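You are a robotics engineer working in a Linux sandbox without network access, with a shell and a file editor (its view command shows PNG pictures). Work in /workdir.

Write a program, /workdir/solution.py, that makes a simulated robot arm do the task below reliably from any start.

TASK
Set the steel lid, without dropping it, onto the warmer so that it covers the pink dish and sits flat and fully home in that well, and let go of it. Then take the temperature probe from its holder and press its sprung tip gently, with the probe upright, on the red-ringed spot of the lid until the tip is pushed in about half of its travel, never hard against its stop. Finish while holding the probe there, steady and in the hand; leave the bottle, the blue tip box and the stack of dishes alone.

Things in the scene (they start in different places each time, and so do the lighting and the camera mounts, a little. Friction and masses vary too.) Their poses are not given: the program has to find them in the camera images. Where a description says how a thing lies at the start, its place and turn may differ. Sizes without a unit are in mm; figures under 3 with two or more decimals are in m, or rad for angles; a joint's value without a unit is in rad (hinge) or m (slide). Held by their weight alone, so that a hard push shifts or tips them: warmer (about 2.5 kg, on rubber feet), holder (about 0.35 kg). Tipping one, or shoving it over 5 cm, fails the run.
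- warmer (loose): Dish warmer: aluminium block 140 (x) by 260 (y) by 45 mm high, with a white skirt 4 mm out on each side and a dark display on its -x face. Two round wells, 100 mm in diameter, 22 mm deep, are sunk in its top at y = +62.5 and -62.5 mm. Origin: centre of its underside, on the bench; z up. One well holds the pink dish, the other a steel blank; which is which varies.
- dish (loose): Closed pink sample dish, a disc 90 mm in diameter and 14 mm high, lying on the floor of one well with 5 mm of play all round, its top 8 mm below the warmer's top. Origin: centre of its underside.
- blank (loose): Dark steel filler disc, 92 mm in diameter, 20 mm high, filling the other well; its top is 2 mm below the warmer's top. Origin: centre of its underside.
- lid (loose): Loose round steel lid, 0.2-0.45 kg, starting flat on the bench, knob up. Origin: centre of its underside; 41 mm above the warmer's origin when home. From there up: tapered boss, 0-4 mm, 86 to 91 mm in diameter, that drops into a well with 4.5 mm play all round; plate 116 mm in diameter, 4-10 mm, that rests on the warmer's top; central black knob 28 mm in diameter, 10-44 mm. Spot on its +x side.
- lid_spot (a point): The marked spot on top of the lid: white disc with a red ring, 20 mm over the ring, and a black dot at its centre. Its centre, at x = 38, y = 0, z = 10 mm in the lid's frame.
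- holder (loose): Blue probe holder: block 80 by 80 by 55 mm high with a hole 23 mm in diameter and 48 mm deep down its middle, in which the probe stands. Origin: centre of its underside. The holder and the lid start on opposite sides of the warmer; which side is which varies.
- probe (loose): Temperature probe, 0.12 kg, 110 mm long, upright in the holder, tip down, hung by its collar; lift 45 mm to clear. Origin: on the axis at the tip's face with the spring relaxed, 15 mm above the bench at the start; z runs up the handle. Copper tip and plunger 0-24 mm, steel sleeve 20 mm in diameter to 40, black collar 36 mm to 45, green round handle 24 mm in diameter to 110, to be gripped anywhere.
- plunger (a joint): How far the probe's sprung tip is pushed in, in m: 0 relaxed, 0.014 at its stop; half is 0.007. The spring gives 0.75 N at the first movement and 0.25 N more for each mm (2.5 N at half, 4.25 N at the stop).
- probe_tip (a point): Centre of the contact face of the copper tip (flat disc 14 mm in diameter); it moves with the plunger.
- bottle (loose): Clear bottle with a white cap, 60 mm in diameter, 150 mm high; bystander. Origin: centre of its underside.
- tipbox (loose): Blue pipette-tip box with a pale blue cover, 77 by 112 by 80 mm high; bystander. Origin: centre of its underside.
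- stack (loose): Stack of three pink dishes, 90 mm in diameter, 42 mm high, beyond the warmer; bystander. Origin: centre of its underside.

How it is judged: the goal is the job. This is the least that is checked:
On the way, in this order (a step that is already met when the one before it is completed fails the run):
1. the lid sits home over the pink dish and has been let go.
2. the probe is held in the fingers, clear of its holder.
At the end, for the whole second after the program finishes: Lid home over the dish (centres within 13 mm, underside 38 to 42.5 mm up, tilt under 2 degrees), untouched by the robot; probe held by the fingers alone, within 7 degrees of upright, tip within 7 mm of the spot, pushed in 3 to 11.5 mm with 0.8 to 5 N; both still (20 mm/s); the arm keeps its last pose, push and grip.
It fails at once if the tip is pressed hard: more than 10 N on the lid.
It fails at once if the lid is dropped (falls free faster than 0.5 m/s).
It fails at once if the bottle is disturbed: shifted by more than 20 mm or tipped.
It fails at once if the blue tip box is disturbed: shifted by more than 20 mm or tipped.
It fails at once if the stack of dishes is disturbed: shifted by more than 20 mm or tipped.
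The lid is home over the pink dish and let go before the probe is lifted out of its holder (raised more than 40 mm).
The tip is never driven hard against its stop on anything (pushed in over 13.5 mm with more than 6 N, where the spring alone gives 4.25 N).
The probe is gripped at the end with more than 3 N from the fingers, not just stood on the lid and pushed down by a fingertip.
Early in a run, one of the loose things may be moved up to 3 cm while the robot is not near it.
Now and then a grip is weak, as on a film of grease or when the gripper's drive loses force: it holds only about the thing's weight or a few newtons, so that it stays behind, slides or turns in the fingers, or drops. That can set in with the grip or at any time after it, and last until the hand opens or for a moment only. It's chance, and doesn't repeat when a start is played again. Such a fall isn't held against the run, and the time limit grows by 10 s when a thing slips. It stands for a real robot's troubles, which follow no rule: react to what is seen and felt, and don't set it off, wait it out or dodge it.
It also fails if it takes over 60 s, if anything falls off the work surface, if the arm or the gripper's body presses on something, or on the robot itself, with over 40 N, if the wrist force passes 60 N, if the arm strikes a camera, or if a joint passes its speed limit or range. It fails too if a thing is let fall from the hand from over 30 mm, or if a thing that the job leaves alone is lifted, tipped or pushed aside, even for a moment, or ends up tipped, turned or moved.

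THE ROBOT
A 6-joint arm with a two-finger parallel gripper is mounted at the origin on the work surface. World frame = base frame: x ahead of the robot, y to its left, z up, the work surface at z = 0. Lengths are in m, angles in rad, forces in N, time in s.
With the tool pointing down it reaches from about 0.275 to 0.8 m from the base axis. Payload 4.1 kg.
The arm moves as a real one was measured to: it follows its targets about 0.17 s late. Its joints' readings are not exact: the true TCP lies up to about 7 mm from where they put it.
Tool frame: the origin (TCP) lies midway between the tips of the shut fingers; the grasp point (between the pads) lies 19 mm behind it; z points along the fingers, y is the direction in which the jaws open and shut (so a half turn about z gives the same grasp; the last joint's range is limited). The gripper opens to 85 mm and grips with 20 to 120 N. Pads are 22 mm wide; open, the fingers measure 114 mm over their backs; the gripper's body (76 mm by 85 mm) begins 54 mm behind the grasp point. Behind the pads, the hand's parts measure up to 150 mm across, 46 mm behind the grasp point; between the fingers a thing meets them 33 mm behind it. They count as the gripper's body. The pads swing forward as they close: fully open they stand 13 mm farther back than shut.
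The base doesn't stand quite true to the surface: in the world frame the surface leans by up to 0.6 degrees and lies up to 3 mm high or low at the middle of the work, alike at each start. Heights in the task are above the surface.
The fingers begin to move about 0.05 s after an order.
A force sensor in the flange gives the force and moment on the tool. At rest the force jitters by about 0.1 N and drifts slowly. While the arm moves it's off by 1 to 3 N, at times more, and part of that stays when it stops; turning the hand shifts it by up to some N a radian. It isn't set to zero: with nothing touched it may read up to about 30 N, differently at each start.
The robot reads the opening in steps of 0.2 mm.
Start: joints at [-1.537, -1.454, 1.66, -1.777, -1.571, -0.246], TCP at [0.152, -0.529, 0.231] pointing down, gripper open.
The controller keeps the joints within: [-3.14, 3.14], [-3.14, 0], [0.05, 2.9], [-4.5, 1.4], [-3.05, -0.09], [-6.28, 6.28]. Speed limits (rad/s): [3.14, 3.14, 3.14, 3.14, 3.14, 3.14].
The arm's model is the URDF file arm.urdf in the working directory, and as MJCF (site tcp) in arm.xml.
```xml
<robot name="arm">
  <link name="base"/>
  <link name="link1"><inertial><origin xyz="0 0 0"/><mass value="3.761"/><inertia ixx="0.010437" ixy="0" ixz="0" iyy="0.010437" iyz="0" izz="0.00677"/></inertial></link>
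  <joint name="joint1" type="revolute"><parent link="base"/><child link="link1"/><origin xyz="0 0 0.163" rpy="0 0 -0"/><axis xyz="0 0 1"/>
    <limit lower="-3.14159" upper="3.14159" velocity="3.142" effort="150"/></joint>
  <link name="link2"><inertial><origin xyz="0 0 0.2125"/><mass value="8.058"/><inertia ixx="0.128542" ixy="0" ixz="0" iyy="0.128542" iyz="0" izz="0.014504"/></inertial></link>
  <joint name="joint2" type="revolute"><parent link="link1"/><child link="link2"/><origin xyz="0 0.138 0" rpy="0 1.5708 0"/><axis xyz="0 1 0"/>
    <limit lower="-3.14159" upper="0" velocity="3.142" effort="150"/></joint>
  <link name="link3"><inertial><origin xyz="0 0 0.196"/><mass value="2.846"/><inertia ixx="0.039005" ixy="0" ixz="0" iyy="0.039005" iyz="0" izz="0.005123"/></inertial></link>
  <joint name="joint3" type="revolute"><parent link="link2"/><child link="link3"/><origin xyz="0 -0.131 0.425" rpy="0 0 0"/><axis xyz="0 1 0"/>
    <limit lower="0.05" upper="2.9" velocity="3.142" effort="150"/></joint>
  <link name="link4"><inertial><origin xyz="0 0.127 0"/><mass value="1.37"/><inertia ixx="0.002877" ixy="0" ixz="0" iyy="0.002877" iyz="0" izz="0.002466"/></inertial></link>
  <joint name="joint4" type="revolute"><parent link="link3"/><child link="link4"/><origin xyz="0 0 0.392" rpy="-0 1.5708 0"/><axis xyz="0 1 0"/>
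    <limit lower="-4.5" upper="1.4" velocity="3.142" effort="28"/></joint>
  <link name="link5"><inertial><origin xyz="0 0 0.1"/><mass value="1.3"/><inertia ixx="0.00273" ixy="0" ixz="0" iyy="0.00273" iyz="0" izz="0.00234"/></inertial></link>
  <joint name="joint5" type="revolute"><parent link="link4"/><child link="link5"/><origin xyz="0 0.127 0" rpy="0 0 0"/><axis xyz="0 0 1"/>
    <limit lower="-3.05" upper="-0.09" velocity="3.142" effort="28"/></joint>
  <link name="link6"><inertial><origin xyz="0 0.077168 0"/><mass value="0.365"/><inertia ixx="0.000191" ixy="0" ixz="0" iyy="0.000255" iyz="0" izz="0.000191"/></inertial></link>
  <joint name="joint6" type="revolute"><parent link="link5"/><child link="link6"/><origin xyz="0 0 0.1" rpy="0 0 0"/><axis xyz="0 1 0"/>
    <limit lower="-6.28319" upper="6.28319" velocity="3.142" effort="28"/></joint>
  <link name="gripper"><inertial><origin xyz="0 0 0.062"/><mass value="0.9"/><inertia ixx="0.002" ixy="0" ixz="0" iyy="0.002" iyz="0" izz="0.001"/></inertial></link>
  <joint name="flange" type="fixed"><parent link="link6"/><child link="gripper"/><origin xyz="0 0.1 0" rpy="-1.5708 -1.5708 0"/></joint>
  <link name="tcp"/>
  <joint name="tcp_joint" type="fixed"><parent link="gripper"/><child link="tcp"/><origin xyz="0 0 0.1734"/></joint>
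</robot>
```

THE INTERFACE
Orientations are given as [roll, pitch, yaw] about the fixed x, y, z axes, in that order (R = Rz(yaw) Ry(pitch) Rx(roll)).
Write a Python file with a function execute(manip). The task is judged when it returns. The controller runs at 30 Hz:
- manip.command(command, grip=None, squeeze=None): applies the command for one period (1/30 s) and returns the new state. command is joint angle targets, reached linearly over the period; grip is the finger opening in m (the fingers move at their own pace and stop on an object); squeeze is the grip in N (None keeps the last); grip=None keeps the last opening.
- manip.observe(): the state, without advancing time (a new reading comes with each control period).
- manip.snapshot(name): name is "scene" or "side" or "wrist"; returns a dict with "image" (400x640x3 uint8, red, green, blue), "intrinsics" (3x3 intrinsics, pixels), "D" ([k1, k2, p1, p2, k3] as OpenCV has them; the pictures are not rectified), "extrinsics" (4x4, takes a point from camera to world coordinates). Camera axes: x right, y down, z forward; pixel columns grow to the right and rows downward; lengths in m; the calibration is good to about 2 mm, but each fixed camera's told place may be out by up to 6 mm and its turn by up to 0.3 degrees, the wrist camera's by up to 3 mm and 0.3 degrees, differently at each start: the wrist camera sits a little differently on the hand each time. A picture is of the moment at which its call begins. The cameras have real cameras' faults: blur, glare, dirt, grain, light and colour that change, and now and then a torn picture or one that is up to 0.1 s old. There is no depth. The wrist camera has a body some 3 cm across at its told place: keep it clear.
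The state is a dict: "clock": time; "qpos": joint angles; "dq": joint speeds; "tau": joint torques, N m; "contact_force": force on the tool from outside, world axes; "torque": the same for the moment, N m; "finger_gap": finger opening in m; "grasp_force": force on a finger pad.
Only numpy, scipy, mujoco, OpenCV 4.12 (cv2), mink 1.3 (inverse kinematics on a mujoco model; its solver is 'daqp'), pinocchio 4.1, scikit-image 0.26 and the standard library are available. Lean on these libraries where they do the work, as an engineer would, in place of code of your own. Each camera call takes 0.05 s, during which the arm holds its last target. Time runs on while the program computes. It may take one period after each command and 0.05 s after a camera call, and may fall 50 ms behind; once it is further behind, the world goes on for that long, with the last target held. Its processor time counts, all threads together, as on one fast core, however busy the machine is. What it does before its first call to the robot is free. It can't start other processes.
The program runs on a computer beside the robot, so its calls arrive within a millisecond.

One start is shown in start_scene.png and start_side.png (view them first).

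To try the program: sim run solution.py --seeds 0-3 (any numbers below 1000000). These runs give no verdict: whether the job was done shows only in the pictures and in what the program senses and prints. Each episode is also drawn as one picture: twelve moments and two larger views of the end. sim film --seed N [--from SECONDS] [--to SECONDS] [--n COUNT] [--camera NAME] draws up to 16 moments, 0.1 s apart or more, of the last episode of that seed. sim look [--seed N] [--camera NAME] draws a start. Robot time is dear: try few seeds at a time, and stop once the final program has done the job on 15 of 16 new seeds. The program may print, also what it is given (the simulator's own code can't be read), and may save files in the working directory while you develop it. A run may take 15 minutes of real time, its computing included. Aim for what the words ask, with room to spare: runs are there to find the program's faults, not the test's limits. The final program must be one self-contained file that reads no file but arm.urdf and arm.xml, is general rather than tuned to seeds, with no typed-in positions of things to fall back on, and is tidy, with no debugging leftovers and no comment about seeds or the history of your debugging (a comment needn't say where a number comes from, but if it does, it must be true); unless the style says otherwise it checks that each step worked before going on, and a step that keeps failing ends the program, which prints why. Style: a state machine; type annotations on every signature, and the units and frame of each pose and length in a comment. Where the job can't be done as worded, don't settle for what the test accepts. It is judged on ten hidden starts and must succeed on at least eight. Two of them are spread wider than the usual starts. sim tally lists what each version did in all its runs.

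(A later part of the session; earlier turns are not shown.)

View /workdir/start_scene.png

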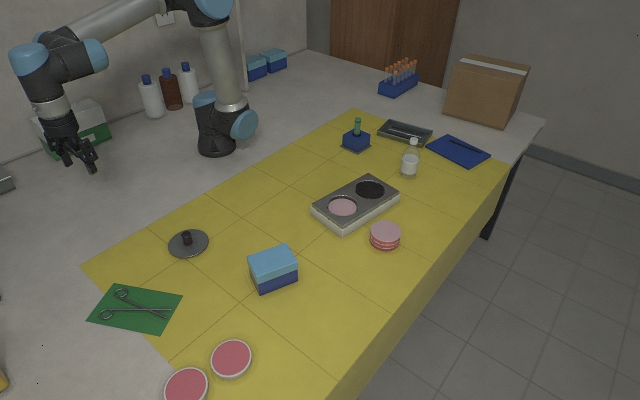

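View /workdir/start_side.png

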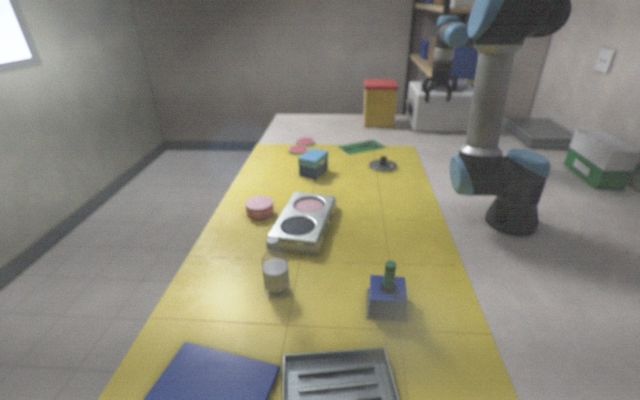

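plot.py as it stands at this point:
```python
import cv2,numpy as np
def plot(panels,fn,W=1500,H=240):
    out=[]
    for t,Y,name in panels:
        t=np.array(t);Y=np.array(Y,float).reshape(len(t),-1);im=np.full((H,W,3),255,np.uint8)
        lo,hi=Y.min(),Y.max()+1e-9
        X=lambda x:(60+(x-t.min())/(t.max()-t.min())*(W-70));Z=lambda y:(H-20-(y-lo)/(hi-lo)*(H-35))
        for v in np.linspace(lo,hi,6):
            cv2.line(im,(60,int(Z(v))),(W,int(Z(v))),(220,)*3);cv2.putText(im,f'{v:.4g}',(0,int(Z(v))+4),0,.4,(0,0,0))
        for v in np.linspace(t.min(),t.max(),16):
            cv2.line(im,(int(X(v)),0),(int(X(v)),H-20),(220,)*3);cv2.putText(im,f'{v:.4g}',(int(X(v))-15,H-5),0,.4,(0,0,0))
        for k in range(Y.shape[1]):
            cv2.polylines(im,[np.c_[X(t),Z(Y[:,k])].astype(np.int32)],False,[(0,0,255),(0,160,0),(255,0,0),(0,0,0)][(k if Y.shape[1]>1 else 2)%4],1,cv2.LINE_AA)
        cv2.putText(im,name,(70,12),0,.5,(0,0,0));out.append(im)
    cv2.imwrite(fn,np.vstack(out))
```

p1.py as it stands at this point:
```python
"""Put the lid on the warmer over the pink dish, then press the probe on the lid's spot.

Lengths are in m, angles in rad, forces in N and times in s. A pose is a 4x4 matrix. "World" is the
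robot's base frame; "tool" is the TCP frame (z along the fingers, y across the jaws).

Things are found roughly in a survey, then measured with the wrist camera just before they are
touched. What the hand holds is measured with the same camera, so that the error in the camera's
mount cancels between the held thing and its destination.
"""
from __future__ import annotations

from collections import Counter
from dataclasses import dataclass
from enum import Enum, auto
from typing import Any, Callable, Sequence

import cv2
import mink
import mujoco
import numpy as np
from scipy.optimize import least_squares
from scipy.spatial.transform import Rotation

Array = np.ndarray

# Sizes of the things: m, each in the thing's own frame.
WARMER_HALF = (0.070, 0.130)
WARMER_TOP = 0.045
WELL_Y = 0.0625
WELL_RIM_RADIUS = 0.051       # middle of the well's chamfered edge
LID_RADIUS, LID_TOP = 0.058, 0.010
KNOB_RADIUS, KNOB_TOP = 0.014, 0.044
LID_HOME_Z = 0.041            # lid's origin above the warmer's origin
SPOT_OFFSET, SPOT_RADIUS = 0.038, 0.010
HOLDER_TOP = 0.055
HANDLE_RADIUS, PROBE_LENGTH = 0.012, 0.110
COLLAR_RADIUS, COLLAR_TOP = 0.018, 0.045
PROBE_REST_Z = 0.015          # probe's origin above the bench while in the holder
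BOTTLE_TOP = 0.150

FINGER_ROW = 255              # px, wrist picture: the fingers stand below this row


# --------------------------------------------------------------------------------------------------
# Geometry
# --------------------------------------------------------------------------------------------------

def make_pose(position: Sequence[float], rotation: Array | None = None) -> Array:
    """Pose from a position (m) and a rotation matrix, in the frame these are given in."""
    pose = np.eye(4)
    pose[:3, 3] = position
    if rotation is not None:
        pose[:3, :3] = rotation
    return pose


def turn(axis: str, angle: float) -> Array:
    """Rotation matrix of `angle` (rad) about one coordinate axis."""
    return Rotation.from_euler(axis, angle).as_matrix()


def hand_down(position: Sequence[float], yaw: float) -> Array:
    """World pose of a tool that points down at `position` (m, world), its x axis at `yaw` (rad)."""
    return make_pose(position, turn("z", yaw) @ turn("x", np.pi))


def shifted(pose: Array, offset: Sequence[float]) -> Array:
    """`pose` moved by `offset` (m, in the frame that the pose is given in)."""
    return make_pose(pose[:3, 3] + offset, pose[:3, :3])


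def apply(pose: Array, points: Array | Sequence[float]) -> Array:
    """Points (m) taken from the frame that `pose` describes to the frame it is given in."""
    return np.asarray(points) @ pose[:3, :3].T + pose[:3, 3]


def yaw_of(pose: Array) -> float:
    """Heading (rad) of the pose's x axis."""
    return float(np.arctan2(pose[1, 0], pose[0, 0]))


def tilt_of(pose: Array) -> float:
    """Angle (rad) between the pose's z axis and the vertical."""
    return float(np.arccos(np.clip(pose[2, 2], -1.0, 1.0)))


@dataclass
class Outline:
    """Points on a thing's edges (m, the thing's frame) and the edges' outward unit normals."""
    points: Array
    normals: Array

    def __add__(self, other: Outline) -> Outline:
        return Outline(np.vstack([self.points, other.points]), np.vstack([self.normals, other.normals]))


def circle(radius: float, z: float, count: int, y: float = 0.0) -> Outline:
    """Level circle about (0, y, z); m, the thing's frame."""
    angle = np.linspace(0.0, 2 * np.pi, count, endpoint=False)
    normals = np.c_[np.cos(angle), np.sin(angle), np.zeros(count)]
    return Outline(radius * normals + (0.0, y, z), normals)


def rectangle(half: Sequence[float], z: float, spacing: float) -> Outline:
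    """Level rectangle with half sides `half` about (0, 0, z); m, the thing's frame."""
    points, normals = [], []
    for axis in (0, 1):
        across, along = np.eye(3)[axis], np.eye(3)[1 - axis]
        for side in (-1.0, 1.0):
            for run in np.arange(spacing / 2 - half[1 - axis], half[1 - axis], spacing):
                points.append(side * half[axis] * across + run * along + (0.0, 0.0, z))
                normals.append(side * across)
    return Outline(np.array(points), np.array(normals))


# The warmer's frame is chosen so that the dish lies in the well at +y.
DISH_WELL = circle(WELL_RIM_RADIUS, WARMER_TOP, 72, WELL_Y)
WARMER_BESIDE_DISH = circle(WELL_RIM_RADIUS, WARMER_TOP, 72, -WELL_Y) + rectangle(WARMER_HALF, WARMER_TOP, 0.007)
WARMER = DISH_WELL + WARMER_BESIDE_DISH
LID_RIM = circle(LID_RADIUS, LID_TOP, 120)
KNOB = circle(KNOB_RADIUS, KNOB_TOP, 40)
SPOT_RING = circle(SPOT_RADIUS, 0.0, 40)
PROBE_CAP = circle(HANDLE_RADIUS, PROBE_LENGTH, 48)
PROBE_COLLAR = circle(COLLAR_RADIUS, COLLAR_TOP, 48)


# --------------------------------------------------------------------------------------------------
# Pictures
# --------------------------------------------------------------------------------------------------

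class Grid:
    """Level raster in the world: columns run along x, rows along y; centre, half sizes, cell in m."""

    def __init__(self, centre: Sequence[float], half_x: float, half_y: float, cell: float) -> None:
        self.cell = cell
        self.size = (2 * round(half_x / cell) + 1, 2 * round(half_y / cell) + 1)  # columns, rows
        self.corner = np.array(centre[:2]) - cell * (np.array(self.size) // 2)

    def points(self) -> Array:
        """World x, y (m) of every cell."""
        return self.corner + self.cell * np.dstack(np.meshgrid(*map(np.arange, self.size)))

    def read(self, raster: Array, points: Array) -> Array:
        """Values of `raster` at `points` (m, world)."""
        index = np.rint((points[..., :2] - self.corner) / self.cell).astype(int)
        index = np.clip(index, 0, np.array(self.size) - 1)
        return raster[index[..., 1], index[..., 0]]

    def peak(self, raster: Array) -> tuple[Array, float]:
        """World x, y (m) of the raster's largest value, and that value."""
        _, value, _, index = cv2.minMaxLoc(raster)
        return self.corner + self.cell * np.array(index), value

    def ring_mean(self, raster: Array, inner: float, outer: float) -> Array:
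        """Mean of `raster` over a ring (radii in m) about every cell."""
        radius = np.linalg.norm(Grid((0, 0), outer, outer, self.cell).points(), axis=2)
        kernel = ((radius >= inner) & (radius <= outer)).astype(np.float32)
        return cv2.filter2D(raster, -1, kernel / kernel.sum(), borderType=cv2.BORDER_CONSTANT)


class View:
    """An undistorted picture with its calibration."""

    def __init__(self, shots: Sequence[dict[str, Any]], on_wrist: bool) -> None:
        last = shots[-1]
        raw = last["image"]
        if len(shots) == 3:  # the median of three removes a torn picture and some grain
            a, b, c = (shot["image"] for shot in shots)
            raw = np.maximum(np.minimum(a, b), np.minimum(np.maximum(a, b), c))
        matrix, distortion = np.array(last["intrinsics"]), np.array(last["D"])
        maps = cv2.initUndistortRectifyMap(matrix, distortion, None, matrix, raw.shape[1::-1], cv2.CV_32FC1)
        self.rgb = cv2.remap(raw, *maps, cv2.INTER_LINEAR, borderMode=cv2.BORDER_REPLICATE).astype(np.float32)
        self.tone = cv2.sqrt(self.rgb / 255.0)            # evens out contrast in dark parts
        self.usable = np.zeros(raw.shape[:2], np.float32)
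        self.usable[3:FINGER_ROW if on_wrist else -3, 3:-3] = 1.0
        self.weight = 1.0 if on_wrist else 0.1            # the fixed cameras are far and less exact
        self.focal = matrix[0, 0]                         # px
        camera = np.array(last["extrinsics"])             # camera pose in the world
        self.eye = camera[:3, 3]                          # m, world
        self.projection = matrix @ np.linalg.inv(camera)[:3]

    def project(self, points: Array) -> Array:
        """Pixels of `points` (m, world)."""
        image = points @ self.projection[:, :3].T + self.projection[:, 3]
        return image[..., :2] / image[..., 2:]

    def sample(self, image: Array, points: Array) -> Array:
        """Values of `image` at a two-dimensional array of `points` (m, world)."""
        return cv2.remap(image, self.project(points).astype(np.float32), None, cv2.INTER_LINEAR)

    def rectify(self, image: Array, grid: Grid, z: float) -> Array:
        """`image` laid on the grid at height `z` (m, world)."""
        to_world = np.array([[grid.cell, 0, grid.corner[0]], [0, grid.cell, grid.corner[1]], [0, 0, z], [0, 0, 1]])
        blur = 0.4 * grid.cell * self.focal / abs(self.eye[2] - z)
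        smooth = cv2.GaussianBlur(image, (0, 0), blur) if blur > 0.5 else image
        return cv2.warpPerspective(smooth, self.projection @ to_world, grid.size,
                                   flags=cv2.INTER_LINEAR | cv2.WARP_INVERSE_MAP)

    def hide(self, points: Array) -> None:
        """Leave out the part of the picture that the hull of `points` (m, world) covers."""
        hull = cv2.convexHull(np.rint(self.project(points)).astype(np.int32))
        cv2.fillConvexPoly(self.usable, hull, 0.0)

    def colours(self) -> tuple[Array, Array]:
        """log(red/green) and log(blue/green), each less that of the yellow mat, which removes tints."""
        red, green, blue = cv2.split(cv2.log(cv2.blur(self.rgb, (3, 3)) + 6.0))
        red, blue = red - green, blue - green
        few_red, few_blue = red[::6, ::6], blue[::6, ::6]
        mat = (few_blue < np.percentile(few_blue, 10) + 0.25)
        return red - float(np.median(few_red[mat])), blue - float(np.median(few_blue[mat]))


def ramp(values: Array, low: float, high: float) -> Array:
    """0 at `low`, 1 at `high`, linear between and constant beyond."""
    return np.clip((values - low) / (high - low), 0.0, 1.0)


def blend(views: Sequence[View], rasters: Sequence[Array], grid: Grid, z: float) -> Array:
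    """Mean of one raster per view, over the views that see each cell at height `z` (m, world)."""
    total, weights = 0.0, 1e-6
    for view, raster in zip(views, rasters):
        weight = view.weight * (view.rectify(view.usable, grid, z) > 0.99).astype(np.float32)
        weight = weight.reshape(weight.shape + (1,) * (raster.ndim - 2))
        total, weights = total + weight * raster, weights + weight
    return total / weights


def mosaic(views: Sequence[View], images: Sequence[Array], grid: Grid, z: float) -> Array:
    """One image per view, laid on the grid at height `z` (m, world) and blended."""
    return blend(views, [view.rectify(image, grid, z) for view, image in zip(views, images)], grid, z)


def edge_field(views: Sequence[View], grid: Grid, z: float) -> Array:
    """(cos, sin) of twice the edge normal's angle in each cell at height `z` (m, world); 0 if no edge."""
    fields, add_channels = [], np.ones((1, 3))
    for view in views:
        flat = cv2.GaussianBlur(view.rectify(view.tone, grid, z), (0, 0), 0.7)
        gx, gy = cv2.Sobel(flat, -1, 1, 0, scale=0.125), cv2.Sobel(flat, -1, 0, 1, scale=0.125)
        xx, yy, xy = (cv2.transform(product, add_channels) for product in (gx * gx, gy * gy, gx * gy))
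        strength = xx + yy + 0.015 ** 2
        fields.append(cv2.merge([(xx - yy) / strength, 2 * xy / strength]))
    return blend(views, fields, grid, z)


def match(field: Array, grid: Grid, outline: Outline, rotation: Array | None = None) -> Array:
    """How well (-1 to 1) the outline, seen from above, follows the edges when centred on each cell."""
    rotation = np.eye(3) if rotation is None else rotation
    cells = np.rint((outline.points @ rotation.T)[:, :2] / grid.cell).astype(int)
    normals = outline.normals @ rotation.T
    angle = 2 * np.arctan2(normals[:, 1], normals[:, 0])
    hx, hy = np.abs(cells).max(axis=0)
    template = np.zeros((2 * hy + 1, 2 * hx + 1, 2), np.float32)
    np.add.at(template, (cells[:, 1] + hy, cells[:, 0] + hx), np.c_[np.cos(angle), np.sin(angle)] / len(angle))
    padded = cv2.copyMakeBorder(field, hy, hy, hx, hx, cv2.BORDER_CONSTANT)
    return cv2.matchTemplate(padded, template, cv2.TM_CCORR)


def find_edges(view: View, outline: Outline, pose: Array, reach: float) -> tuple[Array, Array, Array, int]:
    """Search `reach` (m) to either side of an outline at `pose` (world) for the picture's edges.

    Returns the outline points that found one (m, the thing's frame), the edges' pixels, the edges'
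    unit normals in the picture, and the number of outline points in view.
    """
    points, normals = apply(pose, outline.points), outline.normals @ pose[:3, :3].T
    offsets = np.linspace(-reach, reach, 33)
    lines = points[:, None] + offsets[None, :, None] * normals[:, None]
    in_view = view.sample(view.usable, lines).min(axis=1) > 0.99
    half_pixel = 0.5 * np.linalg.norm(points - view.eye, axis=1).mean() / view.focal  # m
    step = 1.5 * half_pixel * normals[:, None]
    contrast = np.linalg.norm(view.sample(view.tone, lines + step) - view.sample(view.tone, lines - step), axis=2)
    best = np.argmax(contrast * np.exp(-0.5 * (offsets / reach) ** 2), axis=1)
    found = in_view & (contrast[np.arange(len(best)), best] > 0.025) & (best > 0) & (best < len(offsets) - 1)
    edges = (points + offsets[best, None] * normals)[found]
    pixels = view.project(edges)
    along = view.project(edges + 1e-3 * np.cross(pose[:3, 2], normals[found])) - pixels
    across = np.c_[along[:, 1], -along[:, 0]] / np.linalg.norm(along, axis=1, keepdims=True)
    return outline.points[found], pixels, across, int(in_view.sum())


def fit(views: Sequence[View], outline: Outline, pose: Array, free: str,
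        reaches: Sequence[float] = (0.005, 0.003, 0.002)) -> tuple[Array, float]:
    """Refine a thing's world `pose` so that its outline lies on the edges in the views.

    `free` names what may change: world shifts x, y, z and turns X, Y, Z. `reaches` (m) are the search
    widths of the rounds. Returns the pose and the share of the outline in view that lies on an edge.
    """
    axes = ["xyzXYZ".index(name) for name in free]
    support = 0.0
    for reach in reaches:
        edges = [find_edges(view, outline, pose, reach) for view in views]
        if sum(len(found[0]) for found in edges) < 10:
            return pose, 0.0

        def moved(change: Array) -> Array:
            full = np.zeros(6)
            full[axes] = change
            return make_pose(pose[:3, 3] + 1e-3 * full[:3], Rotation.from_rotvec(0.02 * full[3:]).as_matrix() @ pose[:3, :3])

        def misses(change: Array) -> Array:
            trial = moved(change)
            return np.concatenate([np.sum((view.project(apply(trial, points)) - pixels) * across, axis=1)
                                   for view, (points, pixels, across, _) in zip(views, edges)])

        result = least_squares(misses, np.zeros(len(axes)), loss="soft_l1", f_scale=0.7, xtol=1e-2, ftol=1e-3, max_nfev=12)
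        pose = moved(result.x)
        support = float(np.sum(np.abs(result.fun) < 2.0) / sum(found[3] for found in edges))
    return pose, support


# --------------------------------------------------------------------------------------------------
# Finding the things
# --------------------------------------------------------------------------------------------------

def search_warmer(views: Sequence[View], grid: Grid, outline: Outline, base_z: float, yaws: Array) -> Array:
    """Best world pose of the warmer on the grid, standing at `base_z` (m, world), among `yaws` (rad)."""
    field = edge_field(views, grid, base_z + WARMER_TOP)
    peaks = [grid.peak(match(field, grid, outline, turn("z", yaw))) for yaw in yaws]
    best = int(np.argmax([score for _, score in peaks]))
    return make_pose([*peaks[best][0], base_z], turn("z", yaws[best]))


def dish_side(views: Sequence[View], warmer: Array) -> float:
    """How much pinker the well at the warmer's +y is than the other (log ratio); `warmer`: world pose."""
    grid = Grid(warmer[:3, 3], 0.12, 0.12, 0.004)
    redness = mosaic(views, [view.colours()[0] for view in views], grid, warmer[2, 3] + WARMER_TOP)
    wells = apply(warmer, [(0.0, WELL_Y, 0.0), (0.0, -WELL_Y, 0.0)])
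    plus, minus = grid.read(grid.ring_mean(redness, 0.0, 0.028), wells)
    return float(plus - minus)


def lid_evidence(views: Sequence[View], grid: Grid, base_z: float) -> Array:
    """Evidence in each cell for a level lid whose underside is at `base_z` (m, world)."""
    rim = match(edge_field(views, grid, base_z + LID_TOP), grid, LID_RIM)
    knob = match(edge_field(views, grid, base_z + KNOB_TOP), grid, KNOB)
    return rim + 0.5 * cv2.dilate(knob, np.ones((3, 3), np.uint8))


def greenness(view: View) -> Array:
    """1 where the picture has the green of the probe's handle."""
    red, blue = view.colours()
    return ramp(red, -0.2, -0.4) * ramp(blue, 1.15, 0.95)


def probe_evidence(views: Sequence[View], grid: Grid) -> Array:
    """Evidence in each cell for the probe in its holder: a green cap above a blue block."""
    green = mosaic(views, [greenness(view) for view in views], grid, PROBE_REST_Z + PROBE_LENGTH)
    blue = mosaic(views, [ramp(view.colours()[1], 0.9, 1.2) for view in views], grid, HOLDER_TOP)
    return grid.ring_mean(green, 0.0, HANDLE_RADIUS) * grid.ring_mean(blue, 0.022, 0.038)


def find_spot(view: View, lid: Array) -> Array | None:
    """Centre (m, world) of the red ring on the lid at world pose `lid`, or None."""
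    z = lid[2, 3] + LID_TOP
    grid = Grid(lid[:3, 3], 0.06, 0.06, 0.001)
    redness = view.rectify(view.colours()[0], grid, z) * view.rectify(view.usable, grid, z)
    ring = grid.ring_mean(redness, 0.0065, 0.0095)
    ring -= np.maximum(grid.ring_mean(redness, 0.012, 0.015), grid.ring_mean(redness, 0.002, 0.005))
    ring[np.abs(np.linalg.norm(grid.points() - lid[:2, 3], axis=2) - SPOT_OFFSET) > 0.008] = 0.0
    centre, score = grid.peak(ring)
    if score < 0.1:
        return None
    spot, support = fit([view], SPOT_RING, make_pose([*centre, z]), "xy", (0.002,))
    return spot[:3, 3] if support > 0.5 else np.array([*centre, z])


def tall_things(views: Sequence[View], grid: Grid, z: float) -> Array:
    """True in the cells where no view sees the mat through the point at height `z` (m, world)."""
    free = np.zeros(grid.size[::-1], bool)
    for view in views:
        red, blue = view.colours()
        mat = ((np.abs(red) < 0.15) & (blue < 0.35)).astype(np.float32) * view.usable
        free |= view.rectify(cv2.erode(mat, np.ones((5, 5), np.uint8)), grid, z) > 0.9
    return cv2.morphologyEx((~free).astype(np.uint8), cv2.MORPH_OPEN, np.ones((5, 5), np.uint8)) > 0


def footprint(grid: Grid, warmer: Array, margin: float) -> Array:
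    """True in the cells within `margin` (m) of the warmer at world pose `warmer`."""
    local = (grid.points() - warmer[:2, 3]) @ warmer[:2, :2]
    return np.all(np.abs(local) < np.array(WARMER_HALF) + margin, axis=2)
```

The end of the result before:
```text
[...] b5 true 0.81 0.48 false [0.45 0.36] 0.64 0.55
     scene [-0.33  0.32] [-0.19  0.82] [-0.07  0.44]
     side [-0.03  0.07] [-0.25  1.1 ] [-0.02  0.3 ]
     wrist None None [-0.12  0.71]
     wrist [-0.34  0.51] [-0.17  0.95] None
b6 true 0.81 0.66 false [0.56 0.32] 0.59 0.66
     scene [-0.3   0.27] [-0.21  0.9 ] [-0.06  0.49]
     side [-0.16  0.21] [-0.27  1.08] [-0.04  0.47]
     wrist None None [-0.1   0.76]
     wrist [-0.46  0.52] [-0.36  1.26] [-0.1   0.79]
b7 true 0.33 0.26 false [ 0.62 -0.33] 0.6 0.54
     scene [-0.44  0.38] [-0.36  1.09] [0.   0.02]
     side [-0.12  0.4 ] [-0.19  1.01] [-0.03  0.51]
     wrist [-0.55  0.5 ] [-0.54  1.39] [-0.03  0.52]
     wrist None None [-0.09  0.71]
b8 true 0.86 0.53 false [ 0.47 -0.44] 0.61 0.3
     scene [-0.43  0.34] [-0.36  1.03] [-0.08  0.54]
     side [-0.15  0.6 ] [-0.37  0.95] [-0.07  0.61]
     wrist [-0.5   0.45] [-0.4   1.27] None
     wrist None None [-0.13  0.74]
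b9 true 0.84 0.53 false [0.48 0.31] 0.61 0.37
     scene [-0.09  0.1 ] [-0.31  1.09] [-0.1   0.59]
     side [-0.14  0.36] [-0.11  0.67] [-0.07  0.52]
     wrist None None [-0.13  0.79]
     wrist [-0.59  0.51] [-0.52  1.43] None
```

```bash
cd /workdir; python3 - <<'E'
s=open('p1.py').read()
a=s.index('def search_warmer');b=s.index('def dish_side')
s=s[:a]+'''def search_warmer(views: Sequence[View], grid: Grid, outline: Outline, base_z: float, yaws: Array) -> Array:
    """Best world pose on the grid for the warmer, standing at `base_z` (m, world), among `yaws` (rad)."""
    field = edge_field(views, grid, base_z + WARMER_TOP)
    wells = match(field, grid, circle(WELL_RIM_RADIUS, 0.0, 96))
    rotations = Rotation.from_euler("z", yaws[:, None]).as_matrix()
    points = (outline.points + (0.0, WELL_Y, 0.0)) @ rotations.transpose(0, 2, 1)  # from the well at -y
    angle = 2 * (np.arctan2(outline.normals[:, 1], outline.normals[:, 0]) + yaws[:, None])
    wanted = np.dstack([np.cos(angle), np.sin(angle)])
    found = []
    for _ in range(6):
        well, _ = grid.peak(wells)
        cv2.circle(wells, grid.index(well).tolist(), round(0.02 / grid.cell), -1.0, -1)
        scores = np.sum(grid.read(field, points[..., :2] + well) * wanted, axis=(1, 2))
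        rotation = rotations[np.argmax(scores)]
        found.append((scores.max(), make_pose(np.r_[well, base_z] + WELL_Y * rotation[:, 1], rotation)))
    return max(found, key=lambda entry: entry[0])[1]


'''+s[b:]
s=s.replace('''    def read(self, raster: Array, points: Array) -> Array:
        """Values of `raster` at `points` (m, world)."""
        index = np.rint((points[..., :2] - self.corner) / self.cell).astype(int)
        index = np.clip(index, 0, np.array(self.size) - 1)
''','''    def index(self, points: Array) -> Array:
        """Column and row of the cell nearest to each of `points` (m, world)."""
        index = np.rint((points[..., :2] - self.corner) / self.cell).astype(int)
        return np.clip(index, 0, np.array(self.size) - 1)

    def distance(self, point: Array) -> Array:
        """Level distance (m) of every cell from `point` (m, world)."""
        return np.linalg.norm(self.points() - point[:2], axis=2)

    def read(self, raster: Array, points: Array) -> Array:
        """Values of `raster` at `points` (m, world)."""
        index = self.index(points)
''')
s=s.replace("np.linalg.norm(grid.points() - lid[:2, 3], axis=2)","grid.distance(lid[:3, 3])")
s=s.replace('''    padded = cv2.copyMakeBorder(field, hy, hy, hx, hx, cv2.BORDER_CONSTANT)
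    return cv2.matchTemplate(padded, template, cv2.TM_CCORR)''','''    return sum(cv2.filter2D(part, -1, kernel, borderType=cv2.BORDER_CONSTANT)
               for part, kernel in zip(cv2.split(field), cv2.split(template)))''')
s=s.replace("ramp(red, -0.2, -0.4) * ramp(blue, 1.15, 0.95)","ramp(red, -0.1, -0.35) * ramp(blue, 0.9, 0.7)").replace("[1], 0.9, 1.2)","[1], 0.8, 1.1)")
s=s.replace("    def colours(self)","    @cached_property\n    def colours(self)").replace("colours()","colours").replace("from typing","from functools import cached_property\nfrom typing")
open('p1.py','w').write(s)
E
cat > p2.py <<'E'


# --------------------------------------------------------------------------------------------------
# The robot
# --------------------------------------------------------------------------------------------------

PERIOD = 1.0 / 30.0
OPEN_WIDE, OPEN_TO_GRASP = 0.085, 0.060   # m between the pads
SQUEEZE = 50.0                            # N


class StepFailed(Exception):
    """A step did not have the effect that it should have."""


class GripLost(StepFailed):
    """The thing in the hand has slipped or is gone."""


class Robot:
    """Straight-line motion, the gripper and the senses."""

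    def __init__(self, manip: Any, model: mujoco.MjModel) -> None:
        self.manip = manip
        self.solver = mink.Configuration(model)
        self.measured = mink.Configuration(model)
        self.reach_task = mink.FrameTask("tcp", "site", position_cost=1.0, orientation_cost=1.0)
        self.limits = [mink.ConfigurationLimit(model), mink.VelocityLimit(model, {f"joint{n}": 1.3 for n in range(1, 7)})]
        self.state = manip.observe()
        self.solver.update(np.array(self.state["qpos"]))
        self.target = self.pose()                 # commanded tool pose, world
        self.held_width: float | None = None      # m between the pads while a thing is held

    def pose(self) -> Array:
        """Tool pose (world) by the joints' readings."""
        self.measured.update(np.array(self.state["qpos"]))
        return self.measured.get_transform_frame_to_world("tcp", "site").as_matrix()

    def upward_force(self) -> float:
        """Force (N) on the tool along world z, with the sensor's unknown offset."""
        return float(self.state["contact_force"][2])

    def step(self, target: Array, grip: float | None = None, squeeze: float | None = None) -> None:
        """Command the tool pose `target` (world) for one period; `grip` in m, `squeeze` in N."""
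        self.reach_task.set_target(mink.SE3.from_matrix(target))
        for _ in range(2):
            speed = mink.solve_ik(self.solver, [self.reach_task], PERIOD, "daqp", 1e-6, limits=self.limits)
            self.solver.integrate_inplace(speed, PERIOD)
        self.target = target
        self.state = self.manip.command(self.solver.q, grip=grip, squeeze=squeeze)
        if self.held_width is not None and self.state["finger_gap"] < self.held_width - 0.008:
            self.held_width = None
            raise GripLost("the thing has left the fingers")

    def hold(self, duration: float) -> float:
        """Stay for `duration` (s); returns the mean upward force (N) over that time."""
        forces = []
        for _ in range(round(duration / PERIOD)):
            self.step(self.target)
            forces.append(self.upward_force())
        return float(np.mean(forces))

    def settle(self, tolerance: float = 0.0004) -> None:
        """Wait until the tool is within `tolerance` (m) of its target and has stopped turning."""
        for _ in range(30):
            if (np.linalg.norm(self.pose()[:3, 3] - self.target[:3, 3]) < tolerance
                    and np.abs(self.state["dq"]).max() < 50 * tolerance):
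                return
            self.step(self.target)
        raise StepFailed("the arm does not reach its target")

    def move(self, goal: Array, speed: float = 0.6, force_limit: float = 15.0) -> None:
        """Move smoothly and straight to `goal` (world) at up to `speed` (m/s).

        Backs off and fails if the upward force changes by more than `force_limit` (N).
        """
        start, force = self.target, self.upward_force()
        shift = goal[:3, 3] - start[:3, 3]
        spin = Rotation.from_matrix(goal[:3, :3] @ start[:3, :3].T).as_rotvec()
        length, angle = np.linalg.norm(shift), np.linalg.norm(spin)
        acceleration = 2.5 if self.held_width is None else 1.2  # m/s^2
        duration = max(1.875 * length / speed, np.sqrt(5.8 * length / acceleration), 0.7 * np.sqrt(angle), 1.2 * angle)
        count = int(duration / PERIOD) + 1
        for time in np.arange(1, count + 1) / count:
            share = time ** 3 * (10 - 15 * time + 6 * time ** 2)
            self.step(make_pose(start[:3, 3] + share * shift, Rotation.from_rotvec(share * spin).as_matrix() @ start[:3, :3]))
            if abs(self.upward_force() - force) > force_limit:
                self.step(shifted(self.pose(), -0.003 * shift / max(length, 1e-6)))
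                raise StepFailed("the hand met something on its way")

    def move_to_height(self, z: float, speed: float = 0.6) -> None:
        """Move straight up or down to tool height `z` (m, world)."""
        self.move(shifted(self.target, (0.0, 0.0, z - self.target[2, 3])), speed)

    def travel(self, goal: Array, height: float, speed: float = 0.6) -> None:
        """Go to `goal` (world), crossing at a tool height of at least `height` (m, world)."""
        if self.target[2, 3] < height - 0.002:
            self.move_to_height(height)
        self.move(shifted(goal, (0.0, 0.0, max(height - goal[2, 3], 0.0))), speed)
        if goal[2, 3] < height:
            self.move(goal, speed)

    def lower_until_contact(self, depth: float, force: float, speed: float = 0.008) -> bool:
        """Sink at most `depth` (m) at `speed` (m/s) until the upward force has risen by `force` (N)."""
        self.settle(0.001)
        rest = self.hold(0.1)
        for _ in range(round(depth / speed / PERIOD)):
            self.step(shifted(self.target, (0.0, 0.0, -speed * PERIOD)))
            if self.upward_force() - rest > force:
                self.step(shifted(self.target, (0.0, 0.0, self.pose()[2, 3] - self.target[2, 3])))
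                return True
        return False

    def grasp(self, width: float) -> None:
        """Close on a thing `width` (m) wide and check that it is between the pads."""
        self.step(self.target, grip=0.0, squeeze=SQUEEZE)
        gaps = []
        for _ in range(45):
            self.step(self.target)
            gaps.append(self.state["finger_gap"])
            if len(gaps) > 6 and gaps[-5] - gaps[-1] < 0.0003:
                break
        if abs(gaps[-1] - width) > 0.004:
            raise StepFailed(f"the fingers closed to {1e3 * gaps[-1]:.0f} mm, not {1e3 * width:.0f} mm")
        self.held_width = width

    def release(self) -> None:
        """Open the fingers and wait until they are clear."""
        self.held_width = None
        for _ in range(30):
            self.step(self.target, grip=OPEN_TO_GRASP)
            if self.state["finger_gap"] > OPEN_TO_GRASP - 0.008:
                return
        raise StepFailed("the fingers do not open")

    def look(self, camera: str = "wrist") -> View:
        """Come to rest and take a picture."""
        self.settle()
        self.hold(2 * PERIOD)
        return View([self.manip.snapshot(camera) for _ in range(3)], camera == "wrist")


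# --------------------------------------------------------------------------------------------------
# The task
# --------------------------------------------------------------------------------------------------

WORK_AREA = Grid((0.55, 0.0), 0.32, 0.58, 0.004)   # what the arm can reach ahead of its base
SURVEY_POSES = [hand_down(position, 0.0) for position in ((0.45, -0.27, 0.44), (0.60, 0.0, 0.39), (0.45, 0.27, 0.44))]
SAFE_Z = BOTTLE_TOP + 0.04    # m, world: a tool at this height clears everything
LID_GRASP_Z = 0.018           # m, lid frame: the TCP while the knob is gripped
PROBE_GRASP_Z = 0.069         # m, probe frame: the TCP while the handle is gripped
PRELOAD, SPRING_RATE = 0.75, 250.0   # N and N/m of the probe's tip
PRESS_DEPTH = 0.007           # m
MAX_FAILURES = 3              # of any one state


class State(Enum):
    SURVEY = auto()
    PICK_LID = auto()
    PLACE_LID = auto()
    CHECK_LID = auto()
    PICK_PROBE = auto()
    AIM_PROBE = auto()
    PRESS = auto()
    DONE = auto()


class Task:
    """The state machine: each state's method does one step, checks it and names the next state."""

    def __init__(self, robot: Robot) -> None:
        self.robot = robot
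        self.warmer = np.eye(4)        # world pose, with the dish in the well at +y
        self.lid = np.eye(4)           # world pose when last seen
        self.probe = np.eye(4)         # world pose in the holder
        self.spot = np.zeros(3)        # m, world
        self.in_hand = np.eye(4)       # pose of the held thing in the tool frame
        self.jaw_middle = 0.0          # m, tool y at which the wrist camera sees the jaws meet
        self.clearance = np.zeros(WORK_AREA.size[::-1])   # m from each cell to the nearest tall thing

    def run(self) -> None:
        """Step through the states until the job is done or one of them keeps failing."""
        steps = {
            State.SURVEY: self.survey, State.PICK_LID: self.pick_lid, State.PLACE_LID: self.place_lid,
            State.CHECK_LID: self.check_lid, State.PICK_PROBE: self.pick_probe,
            State.AIM_PROBE: self.aim_probe, State.PRESS: self.press}
        state = State.SURVEY
        while state is not State.DONE:
            print(f"{self.robot.state['clock']:5.1f} s  {state.name}")
            try:
                state = steps[state]()
            except StepFailed as failure:
                print(f"{self.robot.state['clock']:5.1f} s  {state.name} failed: {failure}")
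                self.robot.hold(1.0); self.robot.look(); self.robot.look("scene")
                return
        print(f"{self.robot.state['clock']:5.1f} s  DONE")

    # ---- helpers ----

    def home(self) -> Array:
        """Where the lid's origin belongs (m, world)."""
        return apply(self.warmer, (0.0, WELL_Y, LID_HOME_Z))

    def warmer_yaw(self) -> float:
        """Hand yaw (rad) that lays the picture's long side along the warmer, the camera outward."""
        return (yaw_of(self.warmer) + np.pi / 2) % np.pi - np.pi / 2

    def grasp_yaw(self, position: Array) -> float:
        """Hand yaw (rad) at `position` (m, world) that keeps the hand and camera clear of tall things."""
        extremes = np.array([(0.0, 0.075, 0.0), (0.0, -0.075, 0.0), (0.09, 0.0, 0.0)])  # m, tool
        yaws = self.warmer_yaw() + np.radians([0, 20, -20, 40, -40, 60, -60, 80, -80])
        room = [WORK_AREA.read(self.clearance, apply(hand_down(position, yaw), extremes)).min() for yaw in yaws]
        return float(yaws[np.argmax(np.minimum(room, 0.035))])

    def carry_z(self, start: Array, end: Array, low: float) -> float:
        """Height (m, world) for a held thing's underside: `low` if the way (m, world) is free of tall things."""
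        free = WORK_AREA.read(self.clearance, np.linspace(start, end, 60)).min() > 0.095
        return low if free else BOTTLE_TOP + 0.025

    def look_over(self, position: Array, yaw: float, ahead: float = 0.035) -> View:
        """Picture from a safe height, with `position` (m, world) lying `ahead` (m) of the tool."""
        pose = hand_down((*position[:2], SAFE_Z), yaw)
        self.robot.travel(shifted(pose, -ahead * pose[:3, 0]), SAFE_Z)
        return self.robot.look()

    def hand_for(self, position: Array, yaw: float) -> Array:
        """Tool pose (world) at `yaw` (rad) that puts the held thing's origin at `position` (m, world)."""
        pose = hand_down(position, yaw)
        return shifted(pose, -pose[:3, :3] @ self.in_hand[:3, 3])

    def measure_warmer(self, view: View, outline: Outline) -> None:
        """Find the warmer again, near where it was."""
        grid = Grid(self.warmer[:3, 3], 0.15, 0.2, 0.002)
        yaws = yaw_of(self.warmer) + np.radians(np.arange(-20, 21))
        rough = search_warmer([view], grid, outline, self.warmer[2, 3], yaws)
        warmer, support = fit([view], outline, rough, "xyzZ")
        print("   warmer", warmer[:3, 3], yaw_of(warmer), support, "was", self.warmer[:3, 3], yaw_of(self.warmer))
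        if support < 0.6 or np.linalg.norm(warmer[:3, 3] - self.warmer[:3, 3]) > 0.06:
            raise StepFailed("the warmer is not where it was")
        self.warmer = warmer

    def measure_lid(self, view: View) -> None:
        """Find the lid again, near where it was."""
        grid = Grid(self.lid[:3, 3], 0.12, 0.12, 0.0015)
        evidence = lid_evidence([view], grid, self.lid[2, 3])
        centre, score = grid.peak(evidence)
        lid, support = fit([view], LID_RIM + KNOB, make_pose((*centre, self.lid[2, 3])), "xyz")
        print("   lid", lid[:3, 3], score, support, "was", self.lid[:3, 3])
        if support < 0.6:
            raise StepFailed("the lid is not where it was")
        self.lid = lid

    def measure_held(self, view: View, outline: Outline, free: str) -> None:
        """Measure the held thing's pose in the hand."""
        hand = self.robot.pose()
        pose, support = fit([view], outline, hand @ self.in_hand, free, (0.006, 0.003, 0.0015))
        in_hand = np.linalg.inv(hand) @ pose
        print("   held", in_hand[:3, 3], support, "was", self.in_hand[:3, 3], "tilt", tilt_of(pose))
        self.in_hand = in_hand

    # ---- states ----

    def survey(self) -> State:
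        """Find the warmer, the dish, the probe, the lid and the tall things, roughly."""
        robot, grid = self.robot, WORK_AREA
        views = [robot.look("scene"), robot.look("side")]
        for pose in SURVEY_POSES:
            robot.travel(pose, SAFE_Z)
            views.append(robot.look())

        warmer = search_warmer(views, grid, WARMER, 0.0, np.radians(np.arange(0, 360, 2)))
        warmer, support = fit(views[2:], WARMER, warmer, "xyzZ", (0.007, 0.004))
        pinker = dish_side(views[2:], warmer)
        if support < 0.6 or abs(pinker) < 0.05:
            raise StepFailed("no warmer with a pink dish in sight")
        self.warmer = warmer if pinker > 0 else warmer @ make_pose((0, 0, 0), turn("z", np.pi))

        on_warmer = footprint(grid, warmer, 0.025)
        probe, probe_score = grid.peak(probe_evidence(views, grid) * ~on_warmer)
        lid, lid_score = grid.peak(lid_evidence(views, grid, 0.0) * ~on_warmer * (grid.distance(probe) > 0.09))
        print("   survey", warmer[:3, 3], support, pinker, probe, probe_score, lid, lid_score)
        if probe_score < 0.03 or lid_score < 0.5:
            raise StepFailed("the probe or the lid is not in sight")
        self.probe, self.lid = make_pose((*probe, PROBE_REST_Z)), make_pose((*lid, 0.0))

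        tall = tall_things(views, grid, 0.07) & ~on_warmer
        tall &= (grid.distance(lid) > LID_RADIUS + 0.012) & (grid.distance(probe) > 0.07)
        self.clearance = grid.cell * cv2.distanceTransform((~tall).astype(np.uint8), cv2.DIST_L2, 5)
        return State.PICK_LID

    def pick_lid(self) -> State:
        """Measure the lid, grip its knob, lift it and check that it came along."""
        robot = self.robot
        yaw = self.grasp_yaw(self.lid[:3, 3])
        robot.release()
        self.measure_lid(self.look_over(self.lid[:3, 3], yaw))
        grasp = hand_down(apply(self.lid, (0.0, 0.0, LID_GRASP_Z)), yaw)
        robot.move(shifted(grasp, (0.0, 0.0, 0.14)))
        robot.move(grasp, 0.25)
        robot.settle(0.001)
        robot.grasp(2 * KNOB_RADIUS)
        self.in_hand = np.linalg.inv(grasp) @ self.lid
        robot.move(shifted(grasp, (0.0, 0.0, 0.02)))
        self.measure_held(robot.look(), LID_RIM, "xyz")
        self.jaw_middle = self.in_hand[1, 3]
        return State.PLACE_LID

    def place_lid(self) -> State:
        """Carry the lid over the dish, measure the warmer past it, set it down by feel and let go."""
        robot = self.robot
        hover = np.array([0.0, 0.0, 0.035])
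        carry = self.carry_z(self.lid[:3, 3], self.home(), self.home()[2] + hover[2])
        print("   carry", carry)
        robot.travel(self.hand_for(self.home() + hover, self.warmer_yaw()), carry + self.in_hand[2, 3], 0.4)
        for _ in range(3):
            view, aimed_at = robot.look(), self.home()
            self.measure_held(view, LID_RIM, "xyz")
            view.hide(apply(robot.pose() @ self.in_hand, circle(LID_RADIUS + 0.003, LID_TOP, 36).points))
            self.measure_warmer(view, WARMER_BESIDE_DISH)
            if np.linalg.norm((self.home() - aimed_at)[:2]) < 0.008:
                break
            robot.move(self.hand_for(self.home() + hover, self.warmer_yaw()))
        robot.move(self.hand_for(self.home() + (0.0, 0.0, 0.010), self.warmer_yaw()))
        if not robot.lower_until_contact(0.02, 7.0):
            raise StepFailed("the lid met nothing to rest on")
        self.lid = robot.pose() @ self.in_hand
        print("   contact", self.lid[:3, 3] - self.home())
        robot.release()
        return State.CHECK_LID

    def check_lid(self) -> State:
        """See that the lid lies in the well, and find its spot."""
        view = self.look_over(self.home(), self.warmer_yaw())
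        self.measure_lid(view)
        spot = find_spot(view, self.lid)
        view.hide(apply(self.lid, circle(LID_RADIUS + 0.002, LID_TOP, 36).points))
        self.measure_warmer(view, WARMER_BESIDE_DISH)
        miss = self.lid[:3, 3] - self.home()
        print("   miss", miss, spot)
        if np.linalg.norm(miss[:2]) > 0.006:
            raise StepFailed(f"the lid is {1e3 * np.linalg.norm(miss[:2]):.0f} mm off the well's centre")
        if spot is None:
            raise StepFailed("the spot is not in sight")
        self.spot = spot
        return State.PICK_PROBE

    def pick_probe(self) -> State:
        """Measure the probe from two places, grip its handle and draw it out of the holder."""
        robot = self.robot
        yaw = self.grasp_yaw(self.probe[:3, 3])
        first = self.look_over(self.probe[:3, 3], yaw, 0.055)
        grid = Grid(self.probe[:3, 3], 0.07, 0.07, 0.001)
        cap_z = self.probe[2, 3] + PROBE_LENGTH
        green = grid.ring_mean(first.rectify(greenness(first), grid, cap_z), 0.0, HANDLE_RADIUS)
        centre, score = grid.peak(green + match(edge_field([first], grid, cap_z), grid, PROBE_CAP))
        rough, _ = fit([first], PROBE_CAP, make_pose((*centre, self.probe[2, 3])), "xy", (0.002,))
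        robot.move(hand_down(rough[:3, 3] + (0.0, 0.0, PROBE_LENGTH + 0.025), yaw))
        probe, support = fit([first, robot.look()], PROBE_CAP, rough, "xyz", (0.003, 0.002, 0.001))
        print("   probe", probe[:3, 3], score, support, rough[:3, 3])
        self.probe = probe
        grasp = hand_down(apply(probe, (0.0, 0.0, PROBE_GRASP_Z)), yaw)
        grasp = shifted(grasp, -self.jaw_middle * grasp[:3, 1])
        robot.move(grasp, 0.2)
        robot.settle(0.001)
        robot.grasp(2 * HANDLE_RADIUS)
        self.in_hand = np.linalg.inv(grasp) @ probe
        robot.move(shifted(grasp, (0.0, 0.0, 0.02)), 0.15)
        robot.look()
        return State.AIM_PROBE

    def aim_probe(self) -> State:
        """Carry the probe above the spot and look at both again."""
        robot = self.robot
        hover = np.array([0.0, 0.0, 0.06])
        carry = self.carry_z(self.probe[:3, 3], self.spot, self.spot[2] + hover[2])
        robot.travel(self.hand_for(self.spot + hover, self.warmer_yaw()), carry + self.in_hand[2, 3], 0.4)
        view = robot.look()
        spot = find_spot(view, self.lid)
        print("   spot", spot, self.spot, carry)
        if spot is not None:
            self.spot = spot
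        return State.PRESS

    def press(self) -> State:
        """Sink the tip onto the spot and push it in half way, by the spring's force."""
        robot = self.robot
        touching = self.hand_for(self.spot, self.warmer_yaw())
        robot.move(shifted(touching, (0.0, 0.0, 0.010)))
        robot.settle()
        heights, forces = [], []
        rest = robot.hold(0.3)
        while len(forces) < 4 or np.mean(forces[-4:]) - rest < 2.1:
            if robot.target[2, 3] < touching[2, 3] - 0.016:
                raise StepFailed("the spring's force does not come")
            robot.step(shifted(robot.target, (0.0, 0.0, -0.007 * PERIOD)))
            heights.append(robot.pose()[2, 3])
            forces.append(robot.upward_force())
        for _ in range(12):
            robot.step(robot.target)
            heights.append(robot.pose()[2, 3])
            forces.append(robot.upward_force())
        contact, offset = find_contact(np.array(heights), np.array(forces))
        robot.move_to_height(contact - PRESS_DEPTH, 0.015)
        robot.look()
        print("   press", contact - touching[2, 3], offset - rest, robot.hold(0.3) - offset, heights[-1] - contact)
        robot.look("scene"); robot.look("side")
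        return State.DONE


def find_contact(heights: Array, forces: Array) -> tuple[float, float]:
    """Tool height (m, world) of first touch and the sensor's offset (N) that best explain a press."""
    trials = np.arange(heights.min(), heights.max(), 0.0001)
    depth = trials[:, None] - heights
    offsets = forces - np.where(depth > 0.0, PRELOAD + SPRING_RATE * depth, 0.0)
    best = int(np.argmin(offsets.var(axis=1)))
    return float(trials[best]), float(offsets[best].mean())


def execute(manip: Any) -> None:
    """Do the job on the robot behind `manip`."""
    cv2.setNumThreads(1)
    Task(Robot(manip, mujoco.MjModel.from_xml_path("arm.xml"))).run()
E
cat > wrap.py <<'E'


import pickle,os
np.set_printoptions(precision=4,suppress=True)
_execute=execute
class Rec:
    def __init__(s,m): s.m=m;s.log=[];s.pics=[];s.grip=None
    def observe(s): return s.m.observe()
    def command(s,q,grip=None,squeeze=None):
        if grip is not None: s.grip=grip
        r=s.m.command(q,grip=grip,squeeze=squeeze);s.log.append((np.array(q),s.grip,r));return r
    def snapshot(s,n):
        p=s.m.snapshot(n);o=s.m.observe();s.pics.append(dict(p,name=n,q=o['qpos'],t=o['clock']));return p
def execute(manip):
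    r=Rec(manip)
    try:_execute(r)
    finally:
        i=0
        while True:
            try:f=open(f'd/r{i}.pk','xb');break
            except FileExistsError:i+=1
        pickle.dump((r.pics,r.log),f);f.close();print('rec',i)
E
cat > show.py <<'E'
import sys,pickle,cv2,numpy as np,mujoco
from plot import plot
m=mujoco.MjModel.from_xml_path('arm.xml'); d=mujoco.MjData(m)
def fk(q):
    d.qpos[:]=q; mujoco.mj_kinematics(m,d); T=np.eye(4); T[:3,:3]=d.site_xmat[0].reshape(3,3);T[:3,3]=d.site_xpos[0];return T
if __name__=='__main__':
  P,L=pickle.load(open(f'd/r{sys.argv[1]}.pk','rb'))
  t0,t1=(float(sys.argv[2]),float(sys.argv[3])) if len(sys.argv)>2 else (0,99)
  I=[]
  for p in P[2::3]:
    if t0<=p['t']<=t1:
      im=(255*(p['image'][...,::-1]/255)**.7).astype(np.uint8).copy();cv2.putText(im,f"{p['t']:.1f}",(5,20),0,.7,(255,255,255),2);I.append(im)
  I=I[-12:]
  while len(I)%3:I.append(I[0]*0)
  if I:cv2.imwrite('m.png',np.vstack([np.hstack(I[i:i+3]) for i in range(0,len(I),3)]))
  L=[l for l in L if t0<=l[2]['clock']<=t1];t=[l[2]['clock'] for l in L];F=np.array([l[2]['contact_force'] for l in L])
  plot([(t,F[:,2]-F[0,2],'Fz'),(t,F[:,:2]-F[0,:2],'Fxy'),(t,[(fk(l[0])[2,3],fk(l[2]['qpos'])[2,3]) for l in L],'z'),(t,[l[2]['finger_gap'] for l in L],'gap'),(t,[l[2]['grasp_force'] for l in L],'grasp')],'f.png',H=200)
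E
cat p1.py p2.py wrap.py > dev.py; time sim run dev.py --seeds 1
```

```text
seed 1: stopped at 13.73 s: the program stopped with an error, or used up its computing time (13.73 s, 0.17 s of it while the program computed)
  peaks (forces smoothed over 0.04 s; joint_speed as a share of its limit): {'wrist_N': 5.93, 'joint_speed': 0.41}
  printed:
    Traceback (most recent call last):
      File "/workdir/dev.py", line 590, in run
        state = steps[state]()
      File "/workdir/dev.py", line 703, in pick_lid
        self.measure_held(robot.look(), LID_RIM, "xyz")
                          ~~~~~~~~~~^^
      File "/workdir/dev.py", line 537, in look
        self.settle()
        ~~~~~~~~~~~^^
      File "/workdir/dev.py", line 469, in settle
        raise StepFailed("the arm does not reach its target")
    program.StepFailed: the arm does not reach its target
    
    During handling of the above exception, another exception occurred:
    
    Traceback (most recent call last):
      File "/workdir/dev.py", line 837, in execute
        try:_execute(r)
            ~~~~~~~~^^^
      File "/workdir/dev.py", line 821, in execute
        Task(Robot(manip, mujoco.MjModel.from_xml_path("arm.xml"))).run()
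        ~~~~~~~~~~~~~~~~~~~~~~~~~~~~~~~~~~~~~~~~~~~~~~~~~~~~~~~~~~~~~~~^^
      File "/workdir/dev.py", line 593, in run
        self.robot.hold(1.0); self.robot.look(); self.robot.look("scene")
                              ~~~~~~~~~~~~~~~^^
      File "/workdir/dev.py", line 537, in look
        self.settle()
        ~~~~~~~~~~~^^
      File "/workdir/dev.py", line 469, in settle
        raise StepFailed("the arm does not reach its target")
    program.StepFailed: the arm does not reach its target
      0.0 s  SURVEY
       survey [ 0.6261  0.05   -0.0009] 0.9844961240310077 -0.29487287998199463 [0.522 0.248] 0.5030837059020996 [ 0.522 -0.3  ] 0.8621999621391296
      5.5 s  PICK_LID
       lid [ 0.5433 -0.3081  0.0014] 1.391850233078003 1.0 was [ 0.522 -0.3    0.   ]
     11.7 s  PICK_LID failed: the arm does not reach its target
    rec 0
seed 1 drawn, picture: /workdir/pics/film_15_1.png
1 run

real	0m42.025s
user	0m0.066s
sys	0m0.009s
```

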